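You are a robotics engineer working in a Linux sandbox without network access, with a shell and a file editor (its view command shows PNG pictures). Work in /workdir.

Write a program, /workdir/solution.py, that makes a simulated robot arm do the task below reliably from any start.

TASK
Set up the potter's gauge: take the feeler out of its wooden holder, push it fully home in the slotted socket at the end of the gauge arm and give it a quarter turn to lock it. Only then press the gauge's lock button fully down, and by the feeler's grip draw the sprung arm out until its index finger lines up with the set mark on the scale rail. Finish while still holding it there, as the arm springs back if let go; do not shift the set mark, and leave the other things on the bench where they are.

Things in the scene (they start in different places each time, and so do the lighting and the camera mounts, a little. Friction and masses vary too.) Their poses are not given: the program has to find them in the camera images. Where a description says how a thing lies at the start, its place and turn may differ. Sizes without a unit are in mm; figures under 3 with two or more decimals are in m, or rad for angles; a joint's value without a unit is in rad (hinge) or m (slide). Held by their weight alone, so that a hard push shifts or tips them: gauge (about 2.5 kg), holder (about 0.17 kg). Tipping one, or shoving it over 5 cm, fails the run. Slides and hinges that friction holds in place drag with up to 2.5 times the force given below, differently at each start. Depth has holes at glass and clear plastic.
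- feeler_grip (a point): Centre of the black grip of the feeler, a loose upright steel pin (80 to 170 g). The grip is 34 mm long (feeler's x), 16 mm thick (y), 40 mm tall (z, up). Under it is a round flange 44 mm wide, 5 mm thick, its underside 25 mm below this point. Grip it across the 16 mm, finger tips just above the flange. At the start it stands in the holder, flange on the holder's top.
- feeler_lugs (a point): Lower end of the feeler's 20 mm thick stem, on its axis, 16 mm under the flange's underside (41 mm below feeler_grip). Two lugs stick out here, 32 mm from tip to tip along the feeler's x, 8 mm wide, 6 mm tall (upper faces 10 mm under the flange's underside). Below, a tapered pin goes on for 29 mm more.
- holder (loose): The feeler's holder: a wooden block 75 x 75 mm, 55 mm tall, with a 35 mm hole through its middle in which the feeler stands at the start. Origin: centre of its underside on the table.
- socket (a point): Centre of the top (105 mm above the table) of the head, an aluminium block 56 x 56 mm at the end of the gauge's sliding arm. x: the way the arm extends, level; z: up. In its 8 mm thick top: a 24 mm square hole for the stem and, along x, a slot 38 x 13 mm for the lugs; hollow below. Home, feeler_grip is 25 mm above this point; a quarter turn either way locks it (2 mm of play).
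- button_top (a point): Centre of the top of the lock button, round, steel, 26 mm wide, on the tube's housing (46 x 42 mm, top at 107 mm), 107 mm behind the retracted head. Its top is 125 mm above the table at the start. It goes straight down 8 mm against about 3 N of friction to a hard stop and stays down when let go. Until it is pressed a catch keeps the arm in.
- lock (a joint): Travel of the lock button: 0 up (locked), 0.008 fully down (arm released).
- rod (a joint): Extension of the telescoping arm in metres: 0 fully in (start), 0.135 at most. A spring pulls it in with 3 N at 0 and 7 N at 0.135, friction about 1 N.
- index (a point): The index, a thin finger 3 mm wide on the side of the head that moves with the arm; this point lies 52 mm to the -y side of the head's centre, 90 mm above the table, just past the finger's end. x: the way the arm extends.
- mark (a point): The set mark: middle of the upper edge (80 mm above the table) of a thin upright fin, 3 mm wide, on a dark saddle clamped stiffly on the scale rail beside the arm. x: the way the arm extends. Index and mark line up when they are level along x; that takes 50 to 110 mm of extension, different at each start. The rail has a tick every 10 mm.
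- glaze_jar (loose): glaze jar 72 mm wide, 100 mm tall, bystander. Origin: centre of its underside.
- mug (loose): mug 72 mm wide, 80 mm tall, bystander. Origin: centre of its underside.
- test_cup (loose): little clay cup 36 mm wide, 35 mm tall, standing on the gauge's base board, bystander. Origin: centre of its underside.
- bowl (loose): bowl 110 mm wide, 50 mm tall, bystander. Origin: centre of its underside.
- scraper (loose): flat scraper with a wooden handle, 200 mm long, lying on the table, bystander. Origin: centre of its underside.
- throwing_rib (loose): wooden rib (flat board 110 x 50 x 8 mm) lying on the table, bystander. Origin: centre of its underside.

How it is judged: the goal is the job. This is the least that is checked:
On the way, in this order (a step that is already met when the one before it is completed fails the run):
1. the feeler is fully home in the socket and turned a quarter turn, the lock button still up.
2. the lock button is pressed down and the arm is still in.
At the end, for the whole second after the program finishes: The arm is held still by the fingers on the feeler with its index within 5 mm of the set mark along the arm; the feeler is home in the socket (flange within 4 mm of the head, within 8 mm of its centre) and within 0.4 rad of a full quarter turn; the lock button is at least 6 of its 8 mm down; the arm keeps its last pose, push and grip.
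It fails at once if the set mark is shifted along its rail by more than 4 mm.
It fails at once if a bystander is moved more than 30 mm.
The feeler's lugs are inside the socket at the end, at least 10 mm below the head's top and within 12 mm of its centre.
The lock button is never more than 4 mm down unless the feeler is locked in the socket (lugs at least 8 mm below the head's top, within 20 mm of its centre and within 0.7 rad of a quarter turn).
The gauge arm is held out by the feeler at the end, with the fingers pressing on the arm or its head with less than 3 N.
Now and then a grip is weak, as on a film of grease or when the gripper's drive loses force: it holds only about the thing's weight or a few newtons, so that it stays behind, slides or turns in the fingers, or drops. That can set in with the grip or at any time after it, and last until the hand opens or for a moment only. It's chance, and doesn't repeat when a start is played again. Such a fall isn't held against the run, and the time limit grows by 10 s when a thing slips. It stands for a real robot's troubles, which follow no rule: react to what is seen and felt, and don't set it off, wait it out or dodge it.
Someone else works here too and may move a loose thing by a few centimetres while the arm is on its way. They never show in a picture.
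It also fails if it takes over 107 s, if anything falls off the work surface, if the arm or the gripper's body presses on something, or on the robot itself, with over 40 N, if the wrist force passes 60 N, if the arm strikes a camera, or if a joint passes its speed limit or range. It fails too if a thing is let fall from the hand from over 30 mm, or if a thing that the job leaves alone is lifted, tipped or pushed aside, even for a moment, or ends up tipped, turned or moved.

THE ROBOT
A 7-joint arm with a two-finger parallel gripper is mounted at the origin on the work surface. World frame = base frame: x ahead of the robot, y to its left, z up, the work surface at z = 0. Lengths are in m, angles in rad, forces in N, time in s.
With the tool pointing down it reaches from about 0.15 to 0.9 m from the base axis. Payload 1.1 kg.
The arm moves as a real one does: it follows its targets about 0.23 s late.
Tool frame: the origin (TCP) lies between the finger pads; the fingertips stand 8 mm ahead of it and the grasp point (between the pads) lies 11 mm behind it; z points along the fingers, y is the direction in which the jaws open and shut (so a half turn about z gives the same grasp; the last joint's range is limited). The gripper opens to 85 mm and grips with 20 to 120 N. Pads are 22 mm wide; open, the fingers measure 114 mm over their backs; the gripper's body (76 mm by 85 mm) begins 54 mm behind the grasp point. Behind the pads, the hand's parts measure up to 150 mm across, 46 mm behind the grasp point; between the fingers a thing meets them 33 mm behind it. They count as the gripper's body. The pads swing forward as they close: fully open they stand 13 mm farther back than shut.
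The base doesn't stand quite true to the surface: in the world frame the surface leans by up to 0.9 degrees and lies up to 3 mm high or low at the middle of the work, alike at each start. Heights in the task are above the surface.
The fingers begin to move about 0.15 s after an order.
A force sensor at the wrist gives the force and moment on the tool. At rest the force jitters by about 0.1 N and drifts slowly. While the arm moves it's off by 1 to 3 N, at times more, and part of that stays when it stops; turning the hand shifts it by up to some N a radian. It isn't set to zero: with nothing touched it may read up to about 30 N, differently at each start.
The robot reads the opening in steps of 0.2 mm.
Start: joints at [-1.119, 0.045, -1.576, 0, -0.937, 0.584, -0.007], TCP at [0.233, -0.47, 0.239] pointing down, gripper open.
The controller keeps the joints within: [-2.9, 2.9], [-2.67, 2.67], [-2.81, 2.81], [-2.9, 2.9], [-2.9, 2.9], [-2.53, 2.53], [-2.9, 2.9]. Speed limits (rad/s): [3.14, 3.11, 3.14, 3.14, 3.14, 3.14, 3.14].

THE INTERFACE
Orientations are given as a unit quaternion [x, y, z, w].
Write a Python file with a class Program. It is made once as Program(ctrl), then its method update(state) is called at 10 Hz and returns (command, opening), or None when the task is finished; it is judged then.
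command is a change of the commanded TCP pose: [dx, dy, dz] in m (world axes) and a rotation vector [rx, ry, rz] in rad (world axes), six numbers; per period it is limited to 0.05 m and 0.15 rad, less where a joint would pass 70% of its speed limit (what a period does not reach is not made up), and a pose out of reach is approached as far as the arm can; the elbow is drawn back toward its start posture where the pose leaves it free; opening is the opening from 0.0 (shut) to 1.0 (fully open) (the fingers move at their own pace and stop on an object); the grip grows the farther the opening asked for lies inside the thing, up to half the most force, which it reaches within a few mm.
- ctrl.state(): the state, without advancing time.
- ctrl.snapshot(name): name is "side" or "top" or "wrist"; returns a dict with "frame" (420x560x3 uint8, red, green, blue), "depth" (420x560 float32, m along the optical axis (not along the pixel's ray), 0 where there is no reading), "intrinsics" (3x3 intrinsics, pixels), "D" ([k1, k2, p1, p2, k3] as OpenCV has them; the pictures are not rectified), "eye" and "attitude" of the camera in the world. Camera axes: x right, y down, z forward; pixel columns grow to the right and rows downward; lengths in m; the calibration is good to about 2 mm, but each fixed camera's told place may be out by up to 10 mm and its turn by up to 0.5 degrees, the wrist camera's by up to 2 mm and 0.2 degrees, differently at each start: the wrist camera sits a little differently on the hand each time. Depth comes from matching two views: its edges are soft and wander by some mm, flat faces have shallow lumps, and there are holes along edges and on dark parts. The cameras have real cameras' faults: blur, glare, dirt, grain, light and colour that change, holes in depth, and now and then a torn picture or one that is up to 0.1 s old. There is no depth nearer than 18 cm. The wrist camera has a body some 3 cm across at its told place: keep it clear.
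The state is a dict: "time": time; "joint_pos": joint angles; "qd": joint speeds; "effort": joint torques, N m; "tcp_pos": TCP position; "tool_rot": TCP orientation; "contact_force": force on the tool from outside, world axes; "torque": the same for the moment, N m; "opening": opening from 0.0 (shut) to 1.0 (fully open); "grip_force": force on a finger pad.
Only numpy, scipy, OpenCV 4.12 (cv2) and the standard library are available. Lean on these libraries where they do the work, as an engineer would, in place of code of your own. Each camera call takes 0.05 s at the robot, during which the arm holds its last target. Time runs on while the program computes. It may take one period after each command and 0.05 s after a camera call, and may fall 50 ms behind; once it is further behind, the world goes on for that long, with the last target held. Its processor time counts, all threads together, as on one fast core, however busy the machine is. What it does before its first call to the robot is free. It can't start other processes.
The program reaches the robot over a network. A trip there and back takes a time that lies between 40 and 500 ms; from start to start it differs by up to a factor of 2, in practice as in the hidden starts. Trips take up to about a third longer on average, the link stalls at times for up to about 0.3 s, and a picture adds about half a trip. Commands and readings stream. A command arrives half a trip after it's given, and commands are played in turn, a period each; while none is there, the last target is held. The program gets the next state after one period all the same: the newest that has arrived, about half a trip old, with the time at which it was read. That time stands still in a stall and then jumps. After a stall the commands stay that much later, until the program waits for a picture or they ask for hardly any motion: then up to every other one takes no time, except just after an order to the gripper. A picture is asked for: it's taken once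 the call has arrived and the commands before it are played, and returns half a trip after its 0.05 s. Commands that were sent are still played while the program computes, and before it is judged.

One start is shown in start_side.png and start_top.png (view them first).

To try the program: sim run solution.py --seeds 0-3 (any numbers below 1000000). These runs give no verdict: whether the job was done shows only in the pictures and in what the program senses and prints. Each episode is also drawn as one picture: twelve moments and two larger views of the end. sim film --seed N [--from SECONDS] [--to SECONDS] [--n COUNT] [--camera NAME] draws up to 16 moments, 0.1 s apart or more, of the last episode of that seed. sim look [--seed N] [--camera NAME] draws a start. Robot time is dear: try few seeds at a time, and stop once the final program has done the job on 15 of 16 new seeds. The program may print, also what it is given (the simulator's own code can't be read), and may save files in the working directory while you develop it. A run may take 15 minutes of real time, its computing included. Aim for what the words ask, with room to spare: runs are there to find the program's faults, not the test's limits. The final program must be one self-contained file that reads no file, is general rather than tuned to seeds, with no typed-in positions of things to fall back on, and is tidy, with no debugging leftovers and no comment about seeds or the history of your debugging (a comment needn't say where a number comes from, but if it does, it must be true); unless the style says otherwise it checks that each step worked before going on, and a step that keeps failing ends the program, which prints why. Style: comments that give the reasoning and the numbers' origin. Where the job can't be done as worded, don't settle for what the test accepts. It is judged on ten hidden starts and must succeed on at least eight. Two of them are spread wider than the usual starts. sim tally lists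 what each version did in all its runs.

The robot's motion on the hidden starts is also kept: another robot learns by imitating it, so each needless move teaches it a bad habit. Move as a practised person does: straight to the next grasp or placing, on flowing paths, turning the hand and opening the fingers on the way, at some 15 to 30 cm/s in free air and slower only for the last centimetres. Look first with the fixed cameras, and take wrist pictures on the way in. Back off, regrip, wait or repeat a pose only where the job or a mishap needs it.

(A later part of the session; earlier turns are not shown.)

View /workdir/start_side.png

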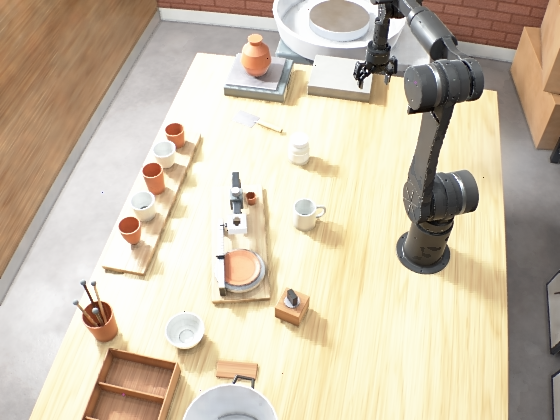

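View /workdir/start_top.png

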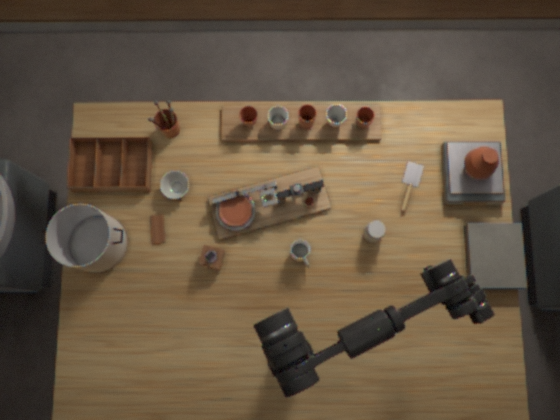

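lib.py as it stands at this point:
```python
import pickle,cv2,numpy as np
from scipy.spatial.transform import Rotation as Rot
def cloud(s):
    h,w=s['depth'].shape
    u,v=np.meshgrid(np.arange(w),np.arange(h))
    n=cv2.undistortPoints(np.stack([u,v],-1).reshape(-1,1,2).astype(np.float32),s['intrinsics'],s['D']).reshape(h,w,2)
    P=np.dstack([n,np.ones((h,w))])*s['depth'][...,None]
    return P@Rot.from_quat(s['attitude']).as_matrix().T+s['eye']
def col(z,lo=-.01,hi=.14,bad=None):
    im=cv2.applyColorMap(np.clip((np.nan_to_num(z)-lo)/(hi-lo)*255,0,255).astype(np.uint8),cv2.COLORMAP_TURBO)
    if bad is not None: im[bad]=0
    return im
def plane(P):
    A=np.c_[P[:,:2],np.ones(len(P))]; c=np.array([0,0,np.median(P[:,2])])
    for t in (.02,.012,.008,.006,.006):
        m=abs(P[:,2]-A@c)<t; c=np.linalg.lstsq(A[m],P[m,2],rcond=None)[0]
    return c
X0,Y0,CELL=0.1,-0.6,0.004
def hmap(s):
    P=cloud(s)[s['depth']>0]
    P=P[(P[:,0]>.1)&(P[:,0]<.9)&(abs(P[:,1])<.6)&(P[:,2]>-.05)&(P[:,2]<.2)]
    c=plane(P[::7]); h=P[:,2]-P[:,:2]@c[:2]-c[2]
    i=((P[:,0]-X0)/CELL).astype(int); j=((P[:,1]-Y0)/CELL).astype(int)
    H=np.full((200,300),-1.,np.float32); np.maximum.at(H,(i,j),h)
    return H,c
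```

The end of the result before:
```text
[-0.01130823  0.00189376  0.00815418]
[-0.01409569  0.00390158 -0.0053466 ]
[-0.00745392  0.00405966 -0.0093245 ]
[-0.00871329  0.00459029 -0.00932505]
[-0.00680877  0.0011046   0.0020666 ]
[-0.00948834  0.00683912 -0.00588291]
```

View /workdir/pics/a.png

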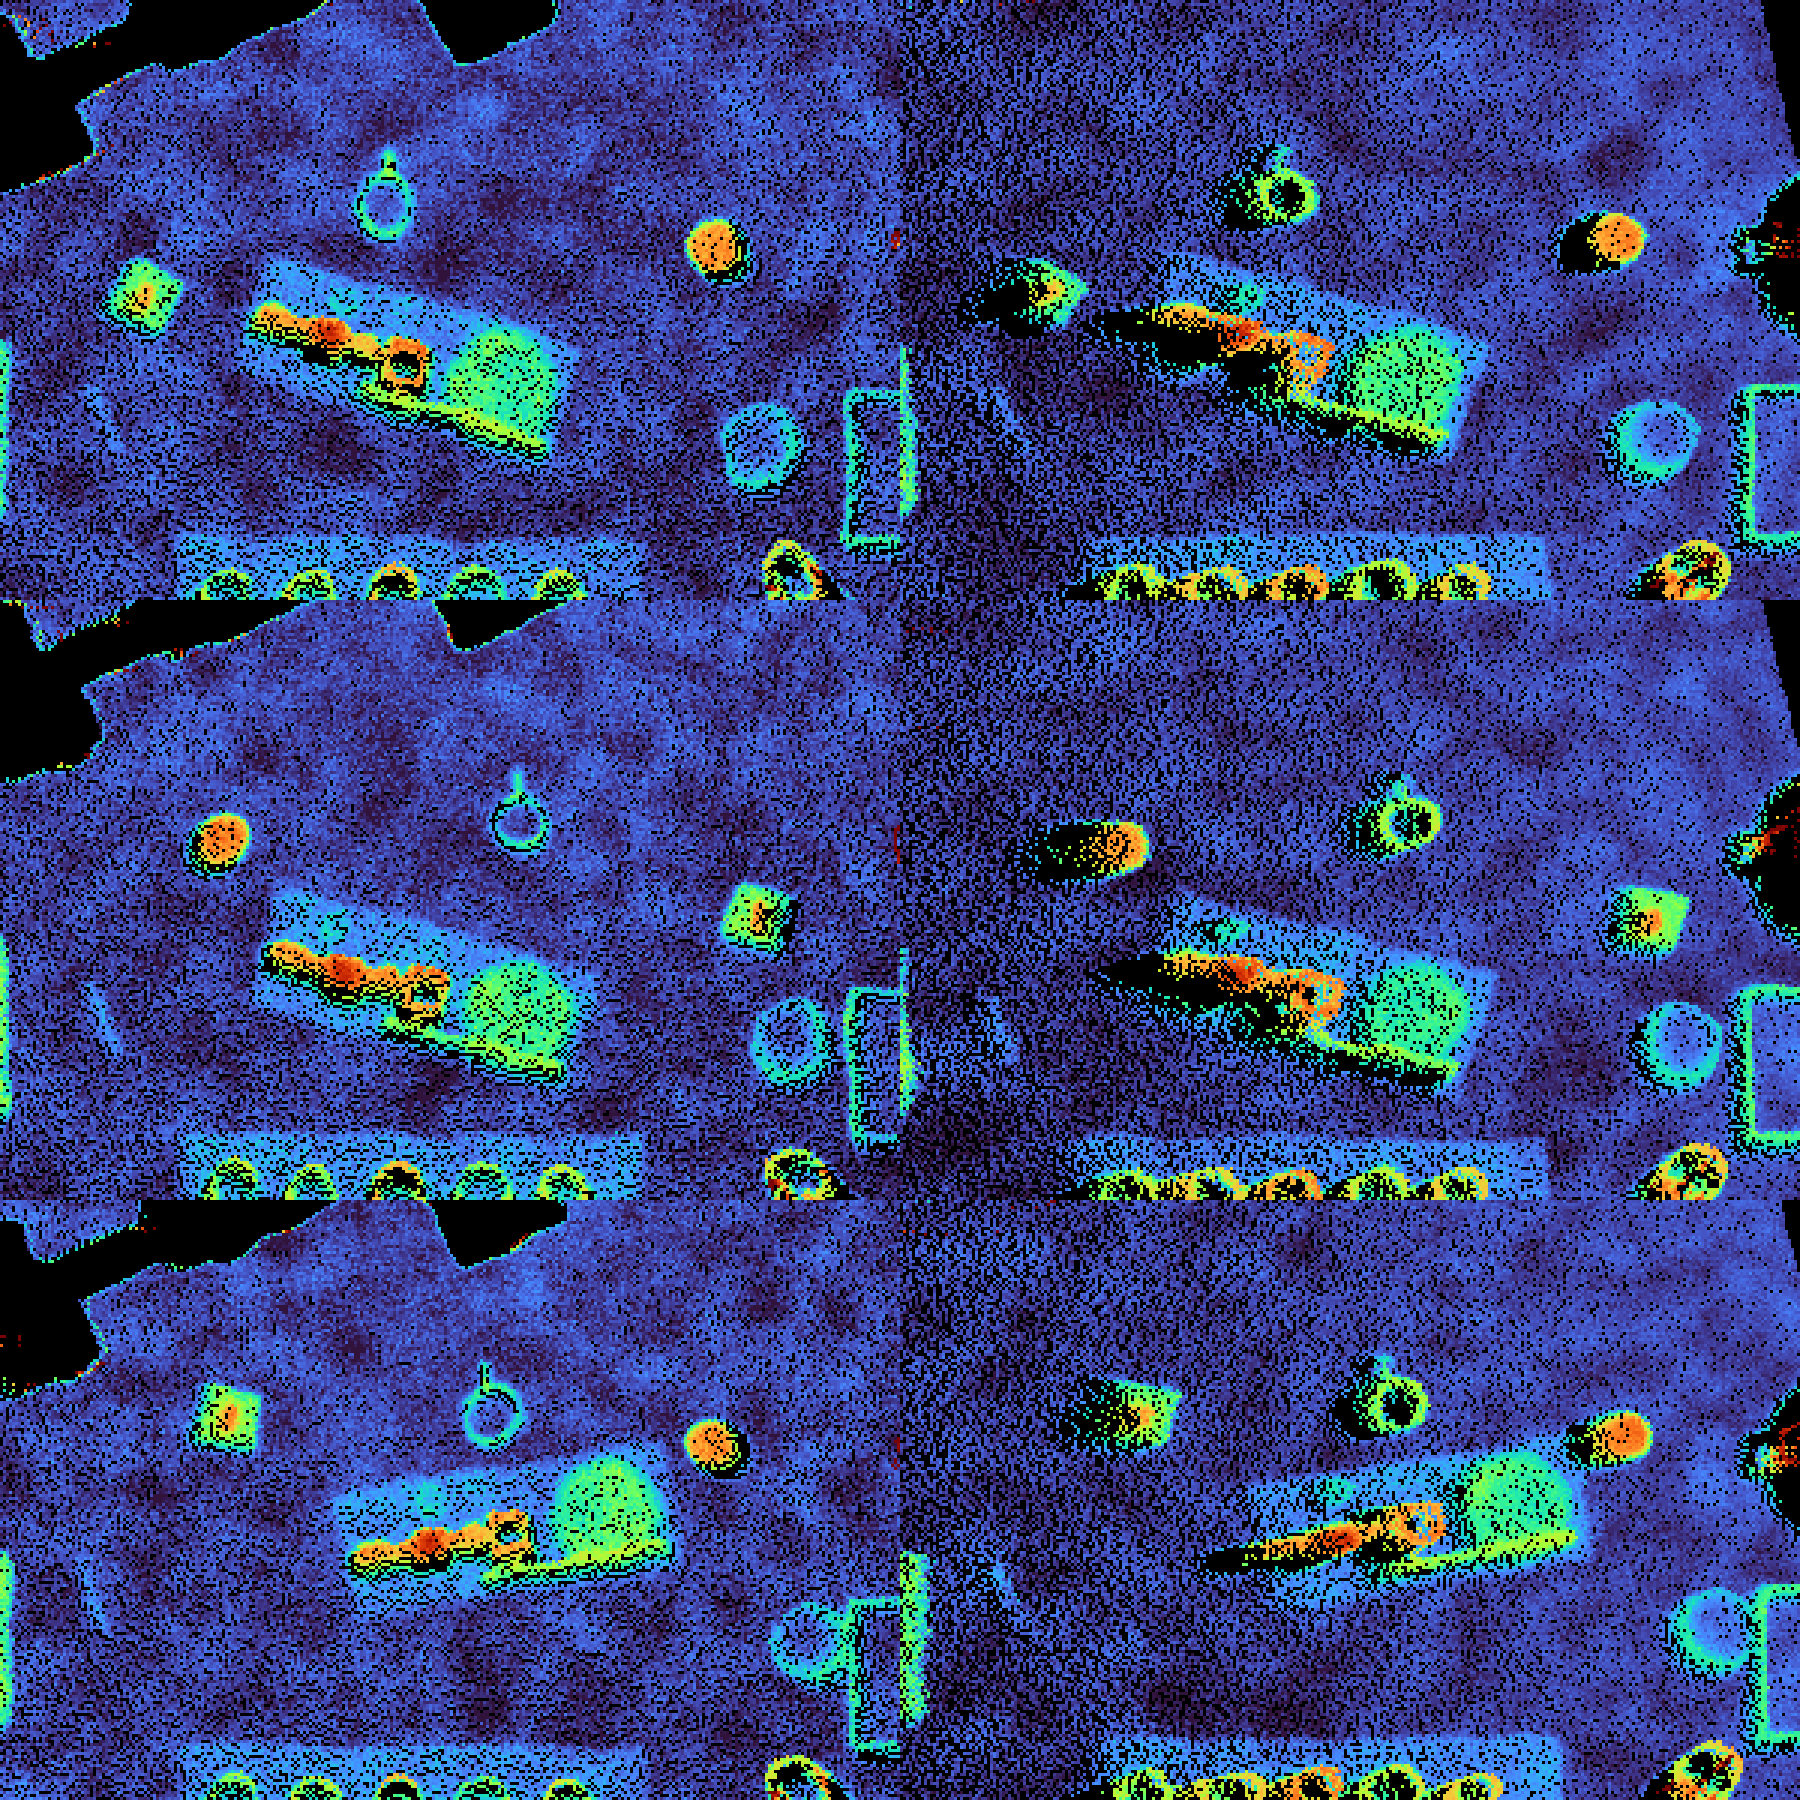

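```bash
cd /workdir; cat >> lib.py <<'E'
def fill(H):
    m=(H>-.5).astype(np.float32); a=cv2.GaussianBlur(H*m,(0,0),1.0); b=cv2.GaussianBlur(m,(0,0),1.0)
    return np.where(b>.02,a/np.maximum(b,1e-6),0).astype(np.float32)
def gauge_h(x,y):
    h=np.zeros_like(x)
    h[(x>-.205)&(x<.22)&(abs(y-.005)<.075)]=.015
    h[np.hypot(x-.13,y-.005)<.07]=.055
    h[(x>-.05)&(x<.215)&(abs(y+.058)<.01)]=.068
    h[(x>-.2)&(x<0)&(abs(y)<.014)]=.098
    h[(abs(x+.107)<.023)&(abs(y)<.021)]=.11
    h[(abs(x)<.028)&(abs(y)<.028)]=.1
    return h
def holder_h(x,y):
    h=np.zeros_like(x); h[(abs(x)<.0375)&(abs(y)<.0375)]=.055; h[np.hypot(x,y)<.013]=.09
    return h
def match(H,f,R,yaws,region):
    n=int(R/CELL); g=np.arange(-n,n+1)*CELL; X,Y=np.meshgrid(g,g,indexing='ij')
    Hp=cv2.copyMakeBorder(H,n,n,n,n,cv2.BORDER_CONSTANT,value=0); best=(9e9,)
    for a in yaws:
        x=X*np.cos(a)+Y*np.sin(a); y=-X*np.sin(a)+Y*np.cos(a)
        T=cv2.GaussianBlur(f(x,y).astype(np.float32),(0,0),1.); M=region(x,y).astype(np.float32)
        r=cv2.matchTemplate(Hp,T,cv2.TM_SQDIFF,mask=M)/M.sum()
        i,j=np.unravel_index(r.argmin(),r.shape)
        if r[i,j]<best[0]: best=(r[i,j],X0+(i+.5)*CELL,Y0+(j+.5)*CELL,a)
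    return best
def coarse(s):
    H,c=hmap(s); H=fill(H)
    g=match(H,gauge_h,.25,np.radians(np.arange(50,131,3)),lambda x,y:(abs(x)<.23)&(abs(y)<.09))
    h=match(H,holder_h,.06,np.radians(np.arange(0,90,10)),lambda x,y:np.hypot(x,y)<.06)
    return g,h,c
E
cat > v4.py <<'E'
from lib import *
for s in range(16):
    d=pickle.load(open(f'd/s{s}.pkl','rb'))
    for cam in ('top','side'):
        g,h,c=coarse(d[cam]); print(s,cam,'%.4f %.3f %.3f %.0f'%(g[0]**.5,g[1],g[2],np.degrees(g[3])),' | %.4f %.3f %.3f %.0f'%(h[0]**.5,h[1],h[2],np.degrees(h[3])),c.round(4))
E
time python3 v4.py
```

```text
0 top 0.0149 0.578 -0.062 74  | 0.0118 0.498 -0.406 60 [-0.0113  0.0019  0.0082]
0 side 0.0187 0.574 -0.058 74  | 0.0148 0.494 -0.402 80 [-0.0141  0.0039 -0.0053]
1 top 0.0145 0.598 0.006 107  | 0.0075 0.518 -0.294 0 [-0.0061  0.0097  0.    ]
1 side 0.0175 0.598 -0.014 107  | 0.0144 0.518 -0.310 0 [-0.0083  0.0007  0.0052]
2 top 0.0133 0.606 0.022 77  | 0.0098 0.538 0.382 80 [-0.0054  0.0048  0.0104]
2 side 0.0201 0.610 0.026 77  | 0.0152 0.538 0.382 0 [0.0012 0.0048 0.0021]
3 top 0.0144 0.662 -0.062 92  | 0.0091 0.526 -0.314 20 [-0.0085 -0.0035  0.0149]
3 side 0.0175 0.670 -0.058 92  | 0.0156 0.530 -0.306 10 [-0.0034 -0.0063  0.0098]
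4 top 0.0156 0.622 -0.038 77  | 0.0099 0.522 0.410 70 [-0.0075  0.0041 -0.0093]
4 side 0.0190 0.626 -0.046 77  | 0.0147 0.526 0.402 80 [-0.0087  0.0046 -0.0093]
5 top 0.0139 0.570 -0.018 83  | 0.0106 0.466 0.350 0 [-0.007   0.0014 -0.0065]
5 side 0.0190 0.570 -0.010 83  | 0.0151 0.466 0.350 0 [-0.0045  0.0057  0.0045]
6 top 0.0140 0.602 -0.146 86  | 0.0108 0.370 -0.238 0 [-0.0036 -0.0041  0.0117]
6 side 0.0179 0.598 -0.138 86  | 0.0134 0.366 -0.222 10 [-0.001  -0.0009  0.0086]
7 top 0.0161 0.626 0.126 83  | 0.0106 0.478 0.422 0 [0.0014 0.0028 0.    ]
7 side 0.0190 0.626 0.130 83  | 0.0137 0.478 0.426 0 [-0.0063  0.0024  0.004 ]
8 top 0.0140 0.590 0.038 101  | 0.0099 0.474 -0.242 70 [-0.0074  0.0001  0.0105]
8 side 0.0175 0.582 0.034 101  | 0.0159 0.474 -0.246 70 [-0.0078 -0.0022  0.0113]
9 top 0.0142 0.542 0.078 101  | 0.0116 0.390 -0.294 80 [-0.0068  0.0011  0.0021]
9 side 0.0161 0.534 0.082 101  | 0.0210 0.390 -0.278 0 [-0.0095  0.0068 -0.0059]
10 top 0.0156 0.622 -0.046 77  | 0.0112 0.518 -0.362 70 [-0.0107  0.0083  0.0012]
10 side 0.0196 0.634 -0.042 80  | 0.0180 0.530 -0.350 80 [-0.0074  0.0062 -0.0013]
11 top 0.0151 0.570 0.090 74  | 0.0089 0.338 -0.422 70 [-0.0121  0.0021  0.0059]
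11 side 0.0178 0.598 0.090 74  | 0.0159 0.370 -0.418 80 [-0.0073  0.0026  0.0072]
12 top 0.0146 0.650 0.062 77  | 0.0113 0.378 -0.414 0 [-0.0022  0.0063  0.0084]
12 side 0.0183 0.650 0.058 80  | 0.0176 0.386 -0.418 0 [-0.0056  0.0014  0.014 ]
13 top 0.0144 0.618 0.054 95  | 0.0098 0.578 -0.234 0 [0.0026 0.0045 0.0132]
13 side 0.0172 0.594 0.042 95  | 0.0138 0.554 -0.242 0 [-0.0134  0.0025  0.0057]
14 top 0.0145 0.526 -0.078 104  | 0.0106 0.390 -0.398 40 [-0.0069  0.001   0.009 ]
14 side 0.0157 0.534 -0.090 104  | 0.0181 0.402 -0.406 40 [-0.0041  0.      0.006 ]
15 top 0.0140 0.522 0.062 74  | 0.0111 0.438 0.346 30 [-0.0108  0.0046  0.0087]
15 side 0.0187 0.522 0.054 74  | 0.0142 0.434 0.338 30 [-0.0111  0.0009  0.0018]

real	0m14.209s
user	0m14.561s
sys	0m0.211s
```

```bash
cd /workdir; mkdir -p e; (cat lib.py; cat <<'E'
def down(psi): return Rot.from_euler('z',psi)*Rot.from_euler('x',np.pi)
class Program:
    def __init__(s,c): s.c=c; s.g=None; s.log=[]; s.pics=[]
    def update(s,st):
        s.st=st
        if s.g is None:
            s.p=np.array(st['tcp_pos']); s.R=Rot.from_quat(st['tool_rot']); s.o=1.; s.g=s.run()
        s.log.append((st,s.p.copy(),s.R.as_quat()))
        r=next(s.g,None)
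        if r is None:
            pickle.dump((s.log,s.pics),open('e/e_%08d.pkl'%(abs(s.pics[0]['eye'][0])*1e8),'wb')); return None
        p,R=r; cmd=np.r_[p-s.p,(R*s.R.inv()).as_rotvec()]; s.p,s.R=p,R
        return cmd,s.o
    def move(s,p,R,v=.25,hold=5):
        p0,R0=s.p,s.R; rv=(R*R0.inv()).as_rotvec(); p=np.array(p)
        n=int(max(np.linalg.norm(p-p0)/v*15,np.linalg.norm(rv)*15/1.2,4))
        for i in range(1,n+1):
            u=i/n;u=u*u*(3-2*u); yield p0+u*(p-p0),Rot.from_rotvec(rv*u)*R0
        for i in range(hold): yield s.p,s.R
    def snap(s,n='wrist'):
        a=s.c.snapshot(n); a['st']=s.c.state(); s.pics.append(a); return a
    def run(s):
        g,h,c=coarse(s.snap('top')); print(g,h)
        yield s.p,s.R
        for dx,z in ((-.06,.25),(-.04,.19),(-.01,.16),(0,.135)):
            yield from s.move([h[1]+dx,h[2],z],down(0)); s.snap()
        yield from s.move([h[1],h[2],.25],down(0))
        ex=np.array([np.cos(g[3]),np.sin(g[3]),0]);G=np.array([g[1],g[2],0])
        for dx,z in ((-.06,.25),(-.04,.2),(0,.2)):
            yield from s.move(G+ex*dx+[0,0,z],down(g[3])); s.snap()
        s.o=0
        for dx,z in ((0,.2),(-.107,.17),(0.07,.15)):
            yield from s.move(G+ex*dx+[0,0,z],down(g[3]-np.pi/2)); s.snap()
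E
) > explore.py; cat > ren.py <<'E'
import glob,os,sys
m={l.split()[5][4:12]:l.split()[1][:-1] for l in open('map.txt')}
for f in glob.glob('e/e_*.pkl'): os.rename(f,'e/e%s.pkl'%m[f[4:12]])
E
time sim run explore.py --seeds 0-4; python3 ren.py; ls e pics
cat > v5.py <<'E'
from lib import *
import sys
log,pics=pickle.load(open(f'e/e{sys.argv[1]}.pkl','rb'))
ims=[p['frame'][...,::-1] for p in pics[1:]]+[col(cloud(p)[...,2],bad=p['depth']==0) for p in (pics[2],pics[6])]
cv2.imwrite('pics/a.png',np.vstack([np.hstack(ims[i*3:i*3+3]) for i in range(4)]))
E
python3 v5.py 0
```

View /workdir/pics/a.png

```text
seed 0: ran (19.66 s, 0.23 s of it while the program computed)
  peaks (forces smoothed over 0.04 s; joint_speed as a share of its limit): {'wrist_N': 1.34, 'joint_speed': 0.37}
  printed:
    (np.float32(0.00022190464), np.float64(0.5780000000000001), np.float64(-0.061999999999999944), np.float64(1.2915436464758039)) (np.float32(0.0001402117), np.float64(0.498), np.float64(-0.40599999999999997), np.float64(1.0471975511965976))
seed 1: ran (22.07 s, 0.25 s of it while the program computed)
  peaks (forces smoothed over 0.04 s; joint_speed as a share of its limit): {'wrist_N': 1.33, 'joint_speed': 0.37}
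  printed:
    (np.float32(0.00021102902), np.float64(0.598), np.float64(0.006000000000000005), np.float64(1.8675022996339325)) (np.float32(5.5814962e-05), np.float64(0.518), np.float64(-0.294), np.float64(0.0))
seed 2: ran (25.56 s, 0.22 s of it while the program computed)
  peaks (forces smoothed over 0.04 s; joint_speed as a share of its limit): {'wrist_N': 1.32, 'joint_speed': 0.37}
  printed:
    (np.float32(0.00017806265), np.float64(0.606), np.float64(0.02200000000000002), np.float64(1.3439035240356338)) (np.float32(9.523875e-05), np.float64(0.538), np.float64(0.382), np.float64(1.3962634015954636))
seed 3: ran (20.74 s, 0.21 s of it while the program computed)
  peaks (forces smoothed over 0.04 s; joint_speed as a share of its limit): {'wrist_N': 1.34, 'joint_speed': 0.37}
  printed:
    (np.float32(0.0002077321), np.float64(0.662), np.float64(-0.061999999999999944), np.float64(1.6057029118347832)) (np.float32(8.240665e-05), np.float64(0.526), np.float64(-0.31399999999999995), np.float64(0.3490658503988659))
seed 4: ran (25.51 s, 0.2 s of it while the program computed)
  peaks (forces smoothed over 0.04 s; joint_speed as a share of its limit): {'wrist_N': 1.35, 'joint_speed': 0.37}
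  printed:
    (np.float32(0.00024308455), np.float64(0.622), np.float64(-0.03799999999999992), np.float64(1.3439035240356338)) (np.float32(9.72642e-05), np.float64(0.522), np.float64(0.41000000000000003), np.float64(1.2217304763960306))
seed 0 drawn, picture: /workdir/pics/film_23_0.png
seed 1 drawn, picture: /workdir/pics/film_23_1.png
seed 2 drawn, picture: /workdir/pics/film_23_2.png
seed 3 drawn, picture: /workdir/pics/film_23_3.png
seed 4 drawn, picture: /workdir/pics/film_23_4.png
5 run
e:
e0.pkl
e1.pkl
e2.pkl
e3.pkl
e4.pkl

pics:
a.png
film_23_0.png
film_23_1.png
film_23_2.png
film_23_3.png
film_23_4.png
look_1.png
side.png
top.png

real	1m9.134s
user	0m0.036s
sys	0m0.009s
```

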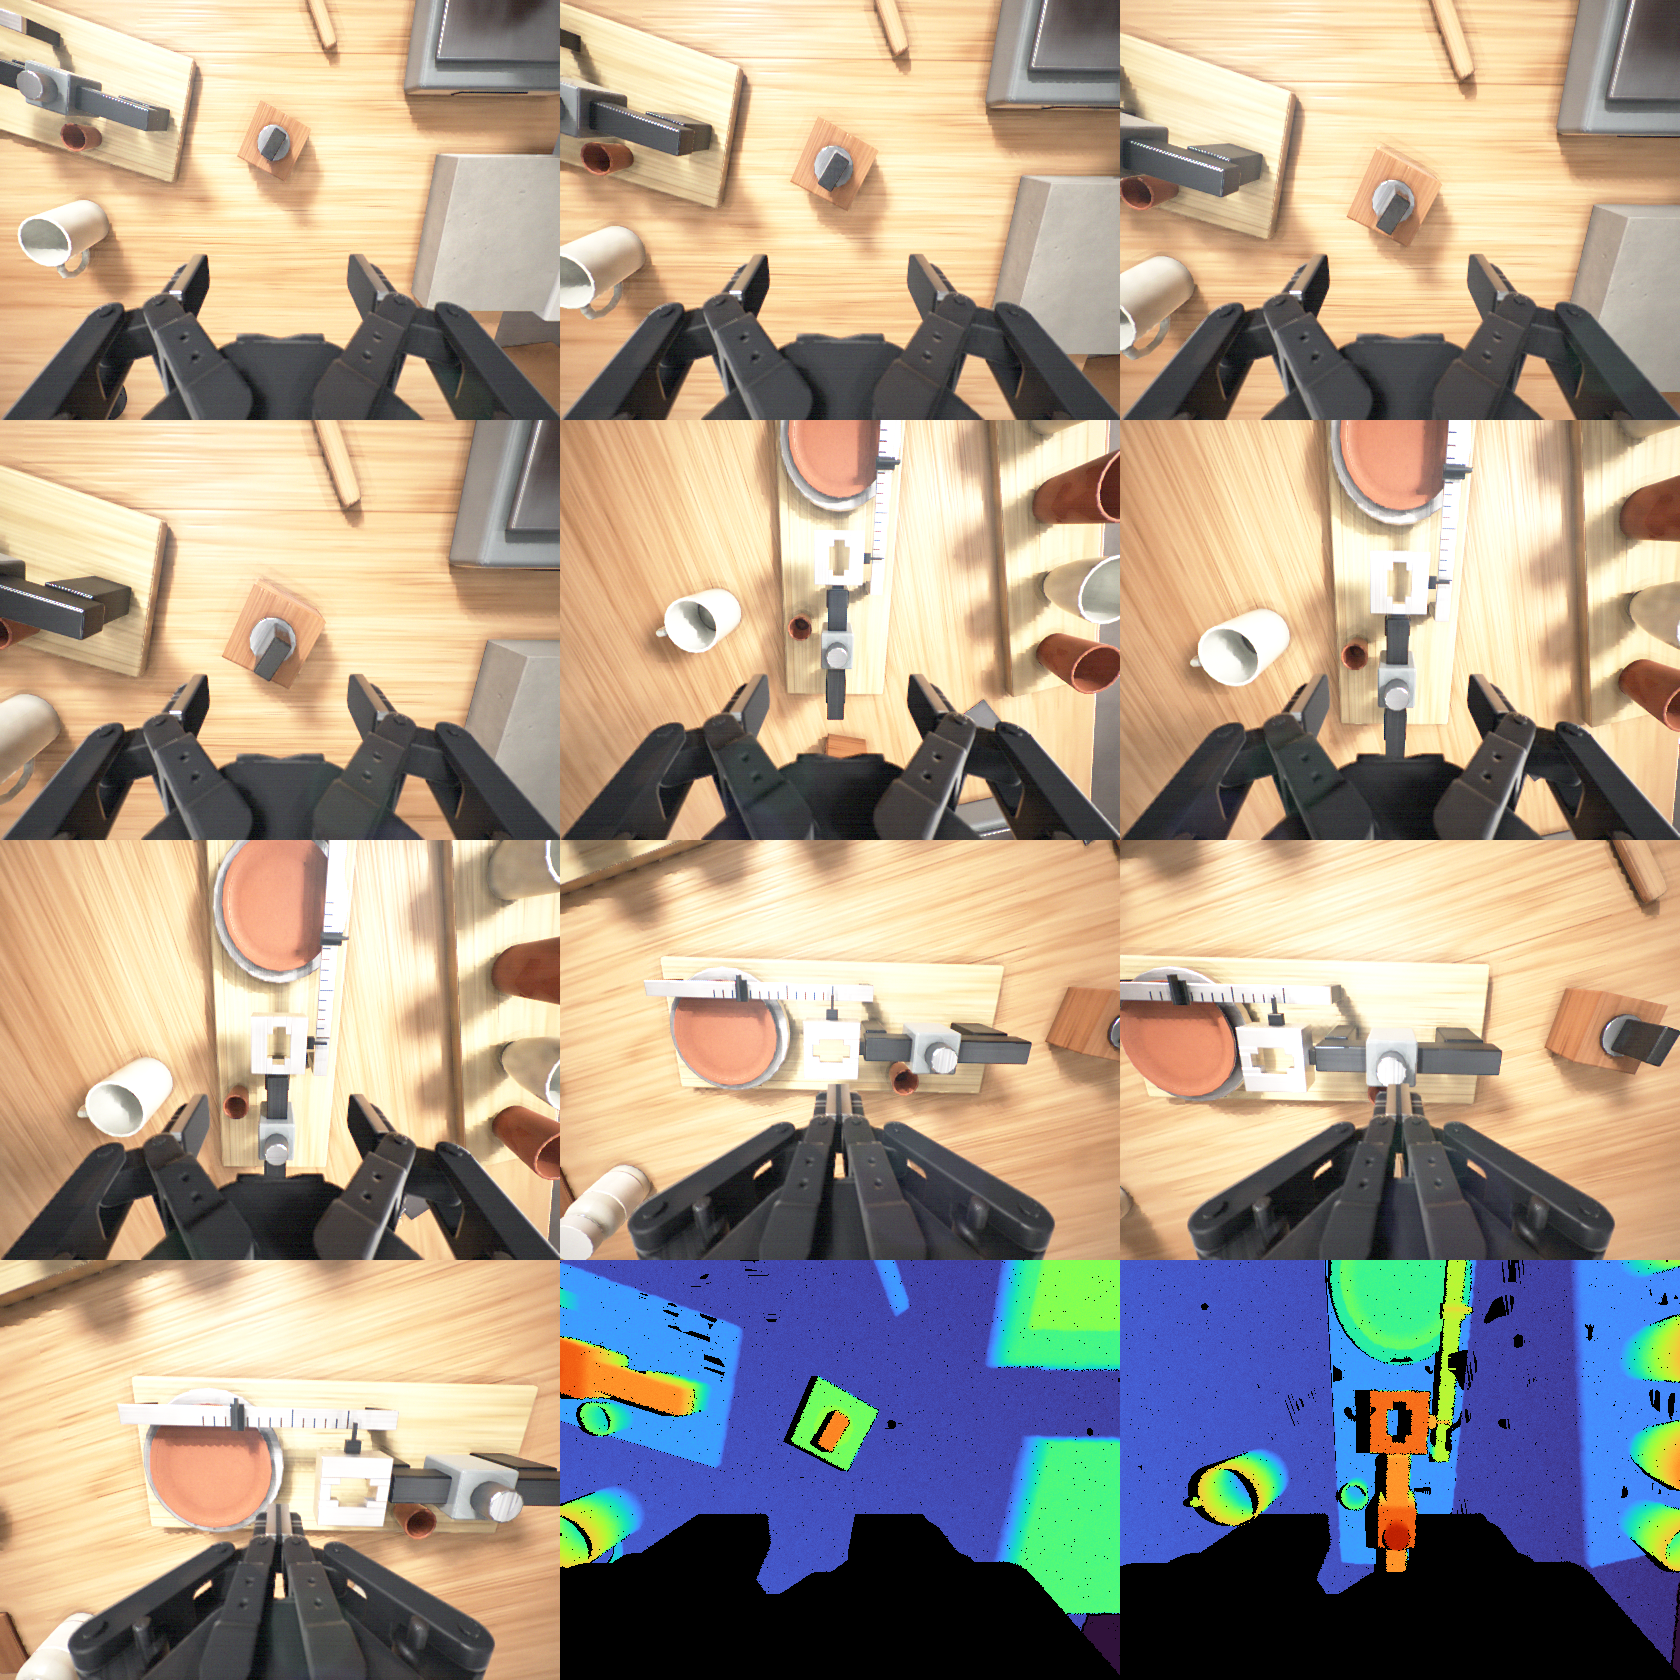

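```bash
cd /workdir; cat >> lib.py <<'E'
def ortho(s,o,yaw,z,xr,yr,res):
    xs=np.arange(xr[0],xr[1],res); ys=np.arange(yr[1],yr[0],-res); X,Y=np.meshgrid(xs,ys)
    P=np.dstack([o[0]+X*np.cos(yaw)-Y*np.sin(yaw),o[1]+X*np.sin(yaw)+Y*np.cos(yaw),np.full(X.shape,z)])
    Q=(P-s['eye'])@Rot.from_quat(s['attitude']).as_matrix(); K=s['intrinsics']
    u=(Q[...,0]/Q[...,2]*K[0,0]+K[0,2]).astype(np.float32);v=(Q[...,1]/Q[...,2]*K[1,1]+K[1,2]).astype(np.float32)
    Z=cloud(s)[...,2].astype(np.float32); Z[s['depth']==0]=-1
    return cv2.remap(s['frame'][...,::-1],u,v,cv2.INTER_CUBIC),cv2.remap(Z,u,v,0,borderValue=-1)
E
cat > v6.py <<'E'
from lib import *
rows=[]
for sd in range(5):
    log,pics=pickle.load(open(f'e/e{sd}.pkl','rb'))
    g,h,c=coarse(pics[0])
    for p in pics[1:]:
        P=cloud(p)[p['depth']>0]; P=P[abs(P[:,2])<.02]; c=plane(P[::5]); print(sd,c.round(4), round(c@[.55,0,1],4))
    a,Z=ortho(pics[6],g[1:3],g[3],.103,(-.14,.14),(-.09,.05),.0005)
    b,Z2=ortho(pics[2],h[1:3],0,.097,(-.05,.05),(-.07,.07),.0005)
    rows.append(np.hstack([a,col(Z,.04,.13,Z<-.5),b,col(Z2,.04,.13,Z2<-.5)]))
cv2.imwrite('pics/a.png',np.vstack(rows))
log,pics=pickle.load(open(f'e/e0.pkl','rb'))
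for st,p,q in log[:70]:
    print('%.2f'%st['time'],(p*1e3).round(1),(st['tcp_pos']*1e3).round(1),np.degrees((Rot.from_quat(st['tool_rot'])*Rot.from_quat(q).inv()).as_rotvec()).round(2),st['contact_force'].round(1),st['torque'].round(2))
E
python3 v6.py
```

View /workdir/pics/a.png

```text
0 [-0.0082  0.0053  0.0085] 0.004
0 [-0.0083  0.0053  0.0084] 0.0038
0 [-0.0085  0.0053  0.0084] 0.0037
0 [-0.0086  0.0054  0.0083] 0.0036
0 [-0.011   0.0016  0.0086] 0.0025
0 [-0.0111  0.0018  0.0085] 0.0024
0 [-0.011   0.002   0.0085] 0.0024
0 [-0.0069  0.0066  0.0063] 0.0025
0 [-0.0069  0.0063  0.0067] 0.003
0 [-0.0069  0.0068  0.0058] 0.002
1 [-0.0076  0.0035  0.0049] 0.0007
1 [-0.0075  0.0034  0.0049] 0.0008
1 [-0.0072  0.0034  0.0048] 0.0008
1 [-0.0071  0.0034  0.0048] 0.0009
1 [-0.0081  0.      0.0043] -0.0001
1 [-0.008  -0.0001  0.0045] 0.0
1 [-0.0082 -0.0001  0.0046] 0.0001
1 [-0.009   0.0039  0.005 ] 0.0001
1 [-0.0088  0.0034  0.0052] 0.0004
1 [-0.0092  0.0041  0.0051] -0.0
2 [-0.0063  0.0039  0.0027] -0.0008
2 [-0.0064  0.0042  0.0026] -0.0009
2 [-0.0066  0.0046  0.0025] -0.0011
2 [-0.0066  0.005   0.0025] -0.0012
2 [-0.0065  0.0014  0.0032] -0.0004
2 [ 0.0123 -0.0158 -0.0019] 0.0049
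2 [ 0.0115 -0.0186 -0.0006] 0.0057
2 [-0.0077  0.0025  0.0038] -0.0004
2 [-0.0077  0.0024  0.004 ] -0.0002
2 [-0.0078  0.0027  0.0039] -0.0004
3 [-0.0078  0.0041  0.006 ] 0.0017
3 [-0.0078  0.0041  0.006 ] 0.0017
3 [-0.0073  0.004   0.0058] 0.0018
3 [-0.0072  0.0039  0.0057] 0.0018
3 [ 0.0227 -0.011  -0.007 ] 0.0055
3 [ 0.0273 -0.0127 -0.0098] 0.0052
3 [ 0.0269 -0.0105 -0.009 ] 0.0058
3 [-0.0084  0.0051  0.0057] 0.001
3 [-0.0081  0.0044  0.0058] 0.0014
3 [-0.0084  0.0051  0.0055] 0.0009
4 [-0.0081  0.0063  0.001 ] -0.0034
4 [-0.0077  0.0067  0.0008] -0.0035
4 [-0.0066  0.007   0.0001] -0.0035
4 [-0.0061  0.007  -0.0002] -0.0035
4 [-0.     -0.0076  0.0002] 0.0001
4 [ 0.0186 -0.0163 -0.0069] 0.0033
4 [ 0.0215 -0.0127 -0.0077] 0.0041
4 [-0.008   0.0048  0.0028] -0.0016
4 [-0.0076  0.0043  0.003 ] -0.0012
4 [-0.0082  0.005   0.0028] -0.0017
0.00 [ 232.8 -470.1  238.6] [ 232.8 -470.1  238.6] [0. 0. 0.] [  8.9  17.6 -29.5] [ 0.54 -0.03  0.14]
0.55 [ 232.8 -470.1  238.6] [ 232.8 -470.1  238.6] [0. 0. 0.] [  8.9  17.5 -29.5] [ 0.53 -0.03  0.15]
0.65 [ 236.3 -469.   238.8] [ 232.8 -470.1  238.6] [ 0.    0.   -1.07] [  8.9  17.6 -29.5] [ 0.53 -0.03  0.13]
0.75 [ 245.9 -466.   239.3] [ 232.8 -470.1  238.6] [ 0.    0.01 -4.06] [  9.   17.6 -29.4] [ 0.56 -0.03  0.15]
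0.85 [ 260.5 -461.4  240.1] [ 232.8 -470.1  238.6] [ 0.01  0.01 -8.57] [  9.   17.4 -29.5] [ 0.54 -0.01  0.15]
0.95 [ 279.1 -455.6  241.2] [ 234.2 -469.4  238.6] [ 1.00e-02  2.00e-02 -1.37e+01] [  8.3  16.9 -29.9] [0.52 0.01 0.16]
1.05 [ 300.5 -448.9  242.4] [ 239.8 -467.4  239.5] [ -0.06  -0.03 -18.5 ] [  8.3  17.7 -29.6] [0.55 0.02 0.15]
1.15 [ 323.6 -441.7  243.6] [ 250.2 -464.3  241.6] [ -0.15  -0.11 -22.47] [  8.9  17.7 -29.4] [0.52 0.01 0.13]
1.25 [ 347.2 -434.4  245. ] [ 264.6 -460.   242.8] [ -0.16  -0.14 -25.35] [  8.   17.7 -29.5] [ 0.48 -0.02  0.14]
1.35 [ 370.3 -427.2  246.2] [ 282.5 -454.6  243.8] [ -0.15  -0.15 -26.97] [  7.8  18.7 -31.2] [ 0.48 -0.02  0.12]
1.45 [ 391.7 -420.5  247.4] [ 302.9 -448.4  244.9] [ -0.14  -0.15 -27.26] [  8.3  16.3 -29.6] [ 0.44 -0.03  0.1 ]
1.55 [ 410.3 -414.7  248.5] [ 325.  -441.7  246.2] [ -0.14  -0.16 -26.2 ] [  8.2  18.5 -29.1] [ 0.42 -0.08  0.09]
1.65 [ 424.9 -410.1  249.3] [ 347.6 -434.8  247.5] [ -0.13  -0.16 -23.78] [  8.7  18.3 -28.1] [ 0.41 -0.08  0.07]
1.75 [ 434.5 -407.1  249.8] [ 369.5 -427.9  248.7] [ -0.13  -0.17 -19.98] [  8.3  18.5 -29.8] [ 0.39 -0.13  0.04]
1.85 [ 438. -406.  250.] [ 389.8 -421.5  249.8] [ -0.14  -0.17 -14.81] [  9.2  17.2 -30. ] [ 0.35 -0.18  0.02]
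1.95 [ 438. -406.  250.] [ 407.2 -415.9  250.7] [-0.14 -0.17 -9.45] [  9.9  17.4 -30. ] [ 0.36 -0.18  0.  ]
2.05 [ 438. -406.  250.] [ 420.7 -411.5  251.4] [-0.14 -0.17 -5.32] [  9.8  17.8 -29.3] [ 0.34 -0.2  -0.01]
2.15 [ 438. -406.  250.] [ 429.4 -408.6  251.8] [-0.14 -0.16 -2.65] [  8.1  18.  -29.9] [ 0.33 -0.21 -0.05]
2.25 [ 438. -406.  250.] [ 433.8 -407.3  251.8] [-0.12 -0.14 -1.24] [  8.5  17.5 -29.1] [ 0.32 -0.21 -0.  ]
2.35 [ 438. -406.  250.] [ 435.8 -406.9  251.4] [-0.09 -0.1  -0.58] [  8.3  17.4 -29.7] [ 0.32 -0.21 -0.03]
2.77 [ 441.1 -406.   240.6] [ 437.7 -406.7  250.8] [-0.04 -0.05 -0.03] [  8.3  17.6 -29.7] [ 0.33 -0.2  -0.05]
2.87 [ 448. -406.  220.] [ 437.8 -406.6  250.7] [-0.04 -0.05 -0.02] [  8.   17.2 -29.5] [ 0.31 -0.2  -0.03]
2.97 [ 454.9 -406.   199.4] [ 438.3 -406.5  250.4] [-0.02 -0.07  0.01] [  8.1  17.5 -29.1] [ 0.31 -0.2  -0.03]
3.07 [ 458. -406.  190.] [ 440.7 -407.2  247.7] [-0.09 -0.15  0.06] [  7.8  17.9 -28.3] [ 0.32 -0.17 -0.03]
3.17 [ 458. -406.  190.] [ 445.8 -408.2  236.4] [-0.23 -0.3   0.03] [  7.6  17.1 -29.3] [ 0.31 -0.19 -0.02]
3.27 [ 458. -406.  190.] [ 450.1 -407.2  218.4] [-0.06 -0.12  0.04] [  8.5  17.2 -29.2] [ 0.32 -0.19 -0.02]
3.37 [ 458. -406.  190.] [ 453.6 -406.   203.3] [0.13 0.05 0.05] [  8.2  16.7 -30.4] [ 0.34 -0.21 -0.03]
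3.47 [ 458. -406.  190.] [ 455.9 -405.7  195.7] [0.15 0.06 0.05] [  8.1  17.5 -30. ] [ 0.32 -0.23 -0.02]
3.57 [ 458. -406.  190.] [ 457.3 -406.1  193.2] [ 0.06 -0.03  0.02] [  8.2  17.  -29.6] [ 0.32 -0.19 -0.02]
3.98 [ 462.7 -406.   185.3] [ 458.2 -406.4  191.1] [-0.01 -0.11 -0.01] [  8.1  17.4 -29.4] [ 0.34 -0.2  -0.02]
4.08 [ 473. -406.  175.] [ 458.2 -406.3  190.9] [-0.  -0.1 -0. ] [  8.1  17.3 -29.5] [ 0.31 -0.2  -0.03]
4.18 [ 483.3 -406.   164.7] [ 458.6 -406.3  190.4] [-0.   -0.1  -0.02] [  8.1  17.  -29.3] [ 0.31 -0.19 -0.02]
4.28 [ 488. -406.  160.] [ 460.6 -405.9  187.2] [ 0.04 -0.05 -0.04] [  7.9  17.3 -28.9] [ 0.31 -0.17 -0.03]
4.38 [ 488. -406.  160.] [ 465.5 -404.9  179.7] [ 0.17  0.09 -0.03] [  6.8  18.2 -29.6] [ 0.31 -0.19 -0.02]
4.48 [ 488. -406.  160.] [ 473.7 -405.1  171.7] [0.17 0.09 0.  ] [  8.2  17.8 -30.1] [ 0.31 -0.19 -0.03]
4.58 [ 488. -406.  160.] [ 480.8 -405.3  165.4] [0.15 0.07 0.04] [  8.7  17.3 -30. ] [ 0.3  -0.23 -0.04]
4.68 [ 488. -406.  160.] [ 484.7 -405.5  162.2] [0.13 0.04 0.04] [  8.1  16.7 -29.4] [ 0.33 -0.24 -0.02]
4.78 [ 488. -406.  160.] [ 486.6 -405.9  161.4] [ 0.07 -0.03  0.02] [  8.1  17.2 -29.7] [ 0.32 -0.21 -0.05]
5.20 [ 489.6 -406.   156.1] [ 488.1 -406.3  160.9] [ 0.   -0.1  -0.01] [  8.   17.3 -29.7] [ 0.32 -0.2  -0.05]
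5.30 [ 493.  -406.   147.5] [ 488.2 -406.3  160.8] [ 0.01 -0.1  -0.01] [  8.2  17.4 -29.6] [ 0.32 -0.19 -0.04]
5.40 [ 496.4 -406.   138.9] [ 488.4 -406.3  160.5] [-0.   -0.11 -0.01] [  7.9  17.6 -29.7] [ 0.32 -0.2  -0.04]
5.50 [ 498. -406.  135.] [ 489.6 -406.6  158.8] [-0.04 -0.15 -0.01] [  7.6  17.1 -29.2] [ 0.33 -0.19 -0.04]
5.60 [ 498. -406.  135.] [ 492.1 -407.1  154.5] [-0.09 -0.21 -0.01] [  7.9  17.4 -29. ] [ 0.35 -0.2  -0.06]
5.70 [ 498. -406.  135.] [ 495.2 -407.4  148.3] [-0.12 -0.24 -0.  ] [  8.2  17.1 -29.1] [ 0.32 -0.2  -0.03]
5.80 [ 498. -406.  135.] [ 497.5 -407.4  142.8] [-0.11 -0.23  0.01] [  8.7  17.2 -29.4] [ 0.31 -0.22 -0.04]
5.90 [ 498. -406.  135.] [ 498.1 -406.9  139. ] [-0.04 -0.15  0.01] [  8.3  16.9 -29.3] [ 0.33 -0.21 -0.02]
6.00 [ 498. -406.  135.] [ 498.3 -406.6  137.3] [-0.02 -0.13  0.  ] [  8.5  17.5 -29.3] [ 0.34 -0.2  -0.03]
6.41 [ 498.  -406.   143.5] [ 498.3 -406.3  135.9] [-0.   -0.11 -0.01] [  8.2  17.5 -29.5] [ 0.3  -0.22 -0.02]
6.51 [ 498.  -406.   164.8] [ 498.3 -406.3  135.8] [ 0.   -0.1  -0.01] [  8.   17.3 -29.4] [ 0.32 -0.22 -0.04]
6.61 [ 498.  -406.   192.5] [ 498.3 -406.3  135.8] [ 0.  -0.1 -0. ] [  8.2  17.5 -29.6] [ 0.32 -0.21 -0.03]
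6.71 [ 498.  -406.   220.2] [ 497.8 -405.9  136.4] [ 0.09  0.   -0.  ] [  9.   17.2 -30.2] [ 0.32 -0.23 -0.04]
6.81 [ 498.  -406.   241.5] [ 496.4 -404.7  146.9] [ 0.35  0.31 -0.  ] [  8.3  16.7 -30.9] [ 0.33 -0.2  -0.04]
6.91 [ 498. -406.  250.] [ 497.8 -405.9  169.4] [ 0.2   0.14 -0.  ] [  7.3  17.9 -29.1] [ 0.33 -0.22 -0.03]
7.01 [ 498. -406.  250.] [ 499.2 -407.1  196.2] [-0.01 -0.11 -0.  ] [  8.   17.1 -28.5] [ 0.32 -0.21 -0.04]
7.11 [ 498. -406.  250.] [ 499.9 -407.6  220. ] [-0.14 -0.27 -0.  ] [  8.   18.  -28.2] [ 0.32 -0.19 -0.04]
7.21 [ 498. -406.  250.] [ 499.7 -407.5  236.3] [-0.16 -0.3   0.  ] [  8.   17.6 -28.4] [ 0.33 -0.23 -0.02]
7.31 [ 498. -406.  250.] [ 499.1 -407.   244.2] [-0.09 -0.22  0.  ] [  8.4  17.5 -29. ] [ 0.33 -0.2  -0.02]
7.41 [ 498. -406.  250.] [ 498.3 -406.5  247.1] [-0.01 -0.08  0.  ] [  8.   17.6 -29.2] [ 0.32 -0.2  -0.05]
7.51 [ 498.6 -403.1  250. ] [ 498.  -406.3  248.4] [ 0.03 -0.03 -0.74] [  8.2  17.5 -29.6] [ 0.33 -0.21 -0.03]
7.61 [ 500.4 -395.   250. ] [ 497.9 -406.2  249.2] [ 0.04 -0.02 -2.83] [  8.3  17.4 -29.7] [ 0.33 -0.21 -0.04]
7.71 [ 503.2 -382.4  250. ] [ 498.  -406.1  249.8] [ 0.03 -0.04 -6.08] [  8.1  17.5 -29.7] [ 0.31 -0.23 -0.04]
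7.81 [ 506.9 -365.9  250. ] [ 498.8 -404.8  251. ] [-0.02 -0.1  -9.88] [  8.4  17.4 -30. ] [ 0.3  -0.2  -0.03]
7.91 [ 511.2 -346.3  250. ] [ 500.6 -400.6  253.1] [ -0.07  -0.19 -13.66] [  8.   17.9 -28.4] [ 0.28 -0.23 -0.04]
8.01 [ 516.1 -324.2  250. ] [ 502.2 -391.3  252.8] [ -0.02  -0.11 -17.08] [  7.7  16.3 -29.8] [ 0.29 -0.21 -0.06]
8.11 [ 521.4 -300.3  250. ] [ 504.8 -378.4  252.2] [  0.02  -0.05 -19.97] [  7.8  16.7 -28.7] [ 0.25 -0.22 -0.05]
8.21 [ 526.9 -275.5  250. ] [ 508.5 -362.2  252.3] [ 2.000e-02 -6.000e-02 -2.224e+01] [  6.5  17.9 -28.9] [ 0.28 -0.27 -0.05]
8.31 [ 532.5 -250.2  250. ] [ 513.  -343.   252.4] [ 2.000e-02 -6.000e-02 -2.382e+01] [  8.   16.2 -29.7] [ 0.29 -0.28 -0.07]
8.41 [ 538.  -225.3  250. ] [ 517.9 -321.5  252.5] [ 2.00e-02 -6.00e-02 -2.47e+01] [  8.   16.4 -28.9] [ 0.3  -0.31 -0.09]
8.51 [ 543.3 -201.5  250. ] [ 523.2 -298.2  252.6] [  0.03  -0.06 -24.87] [  7.4  18.7 -29.5] [ 0.31 -0.34 -0.11]
8.61 [ 548.2 -179.4  250. ] [ 528.7 -274.   252.6] [  0.03  -0.05 -24.33] [  8.   15.4 -31.1] [ 0.29 -0.37 -0.13]
```

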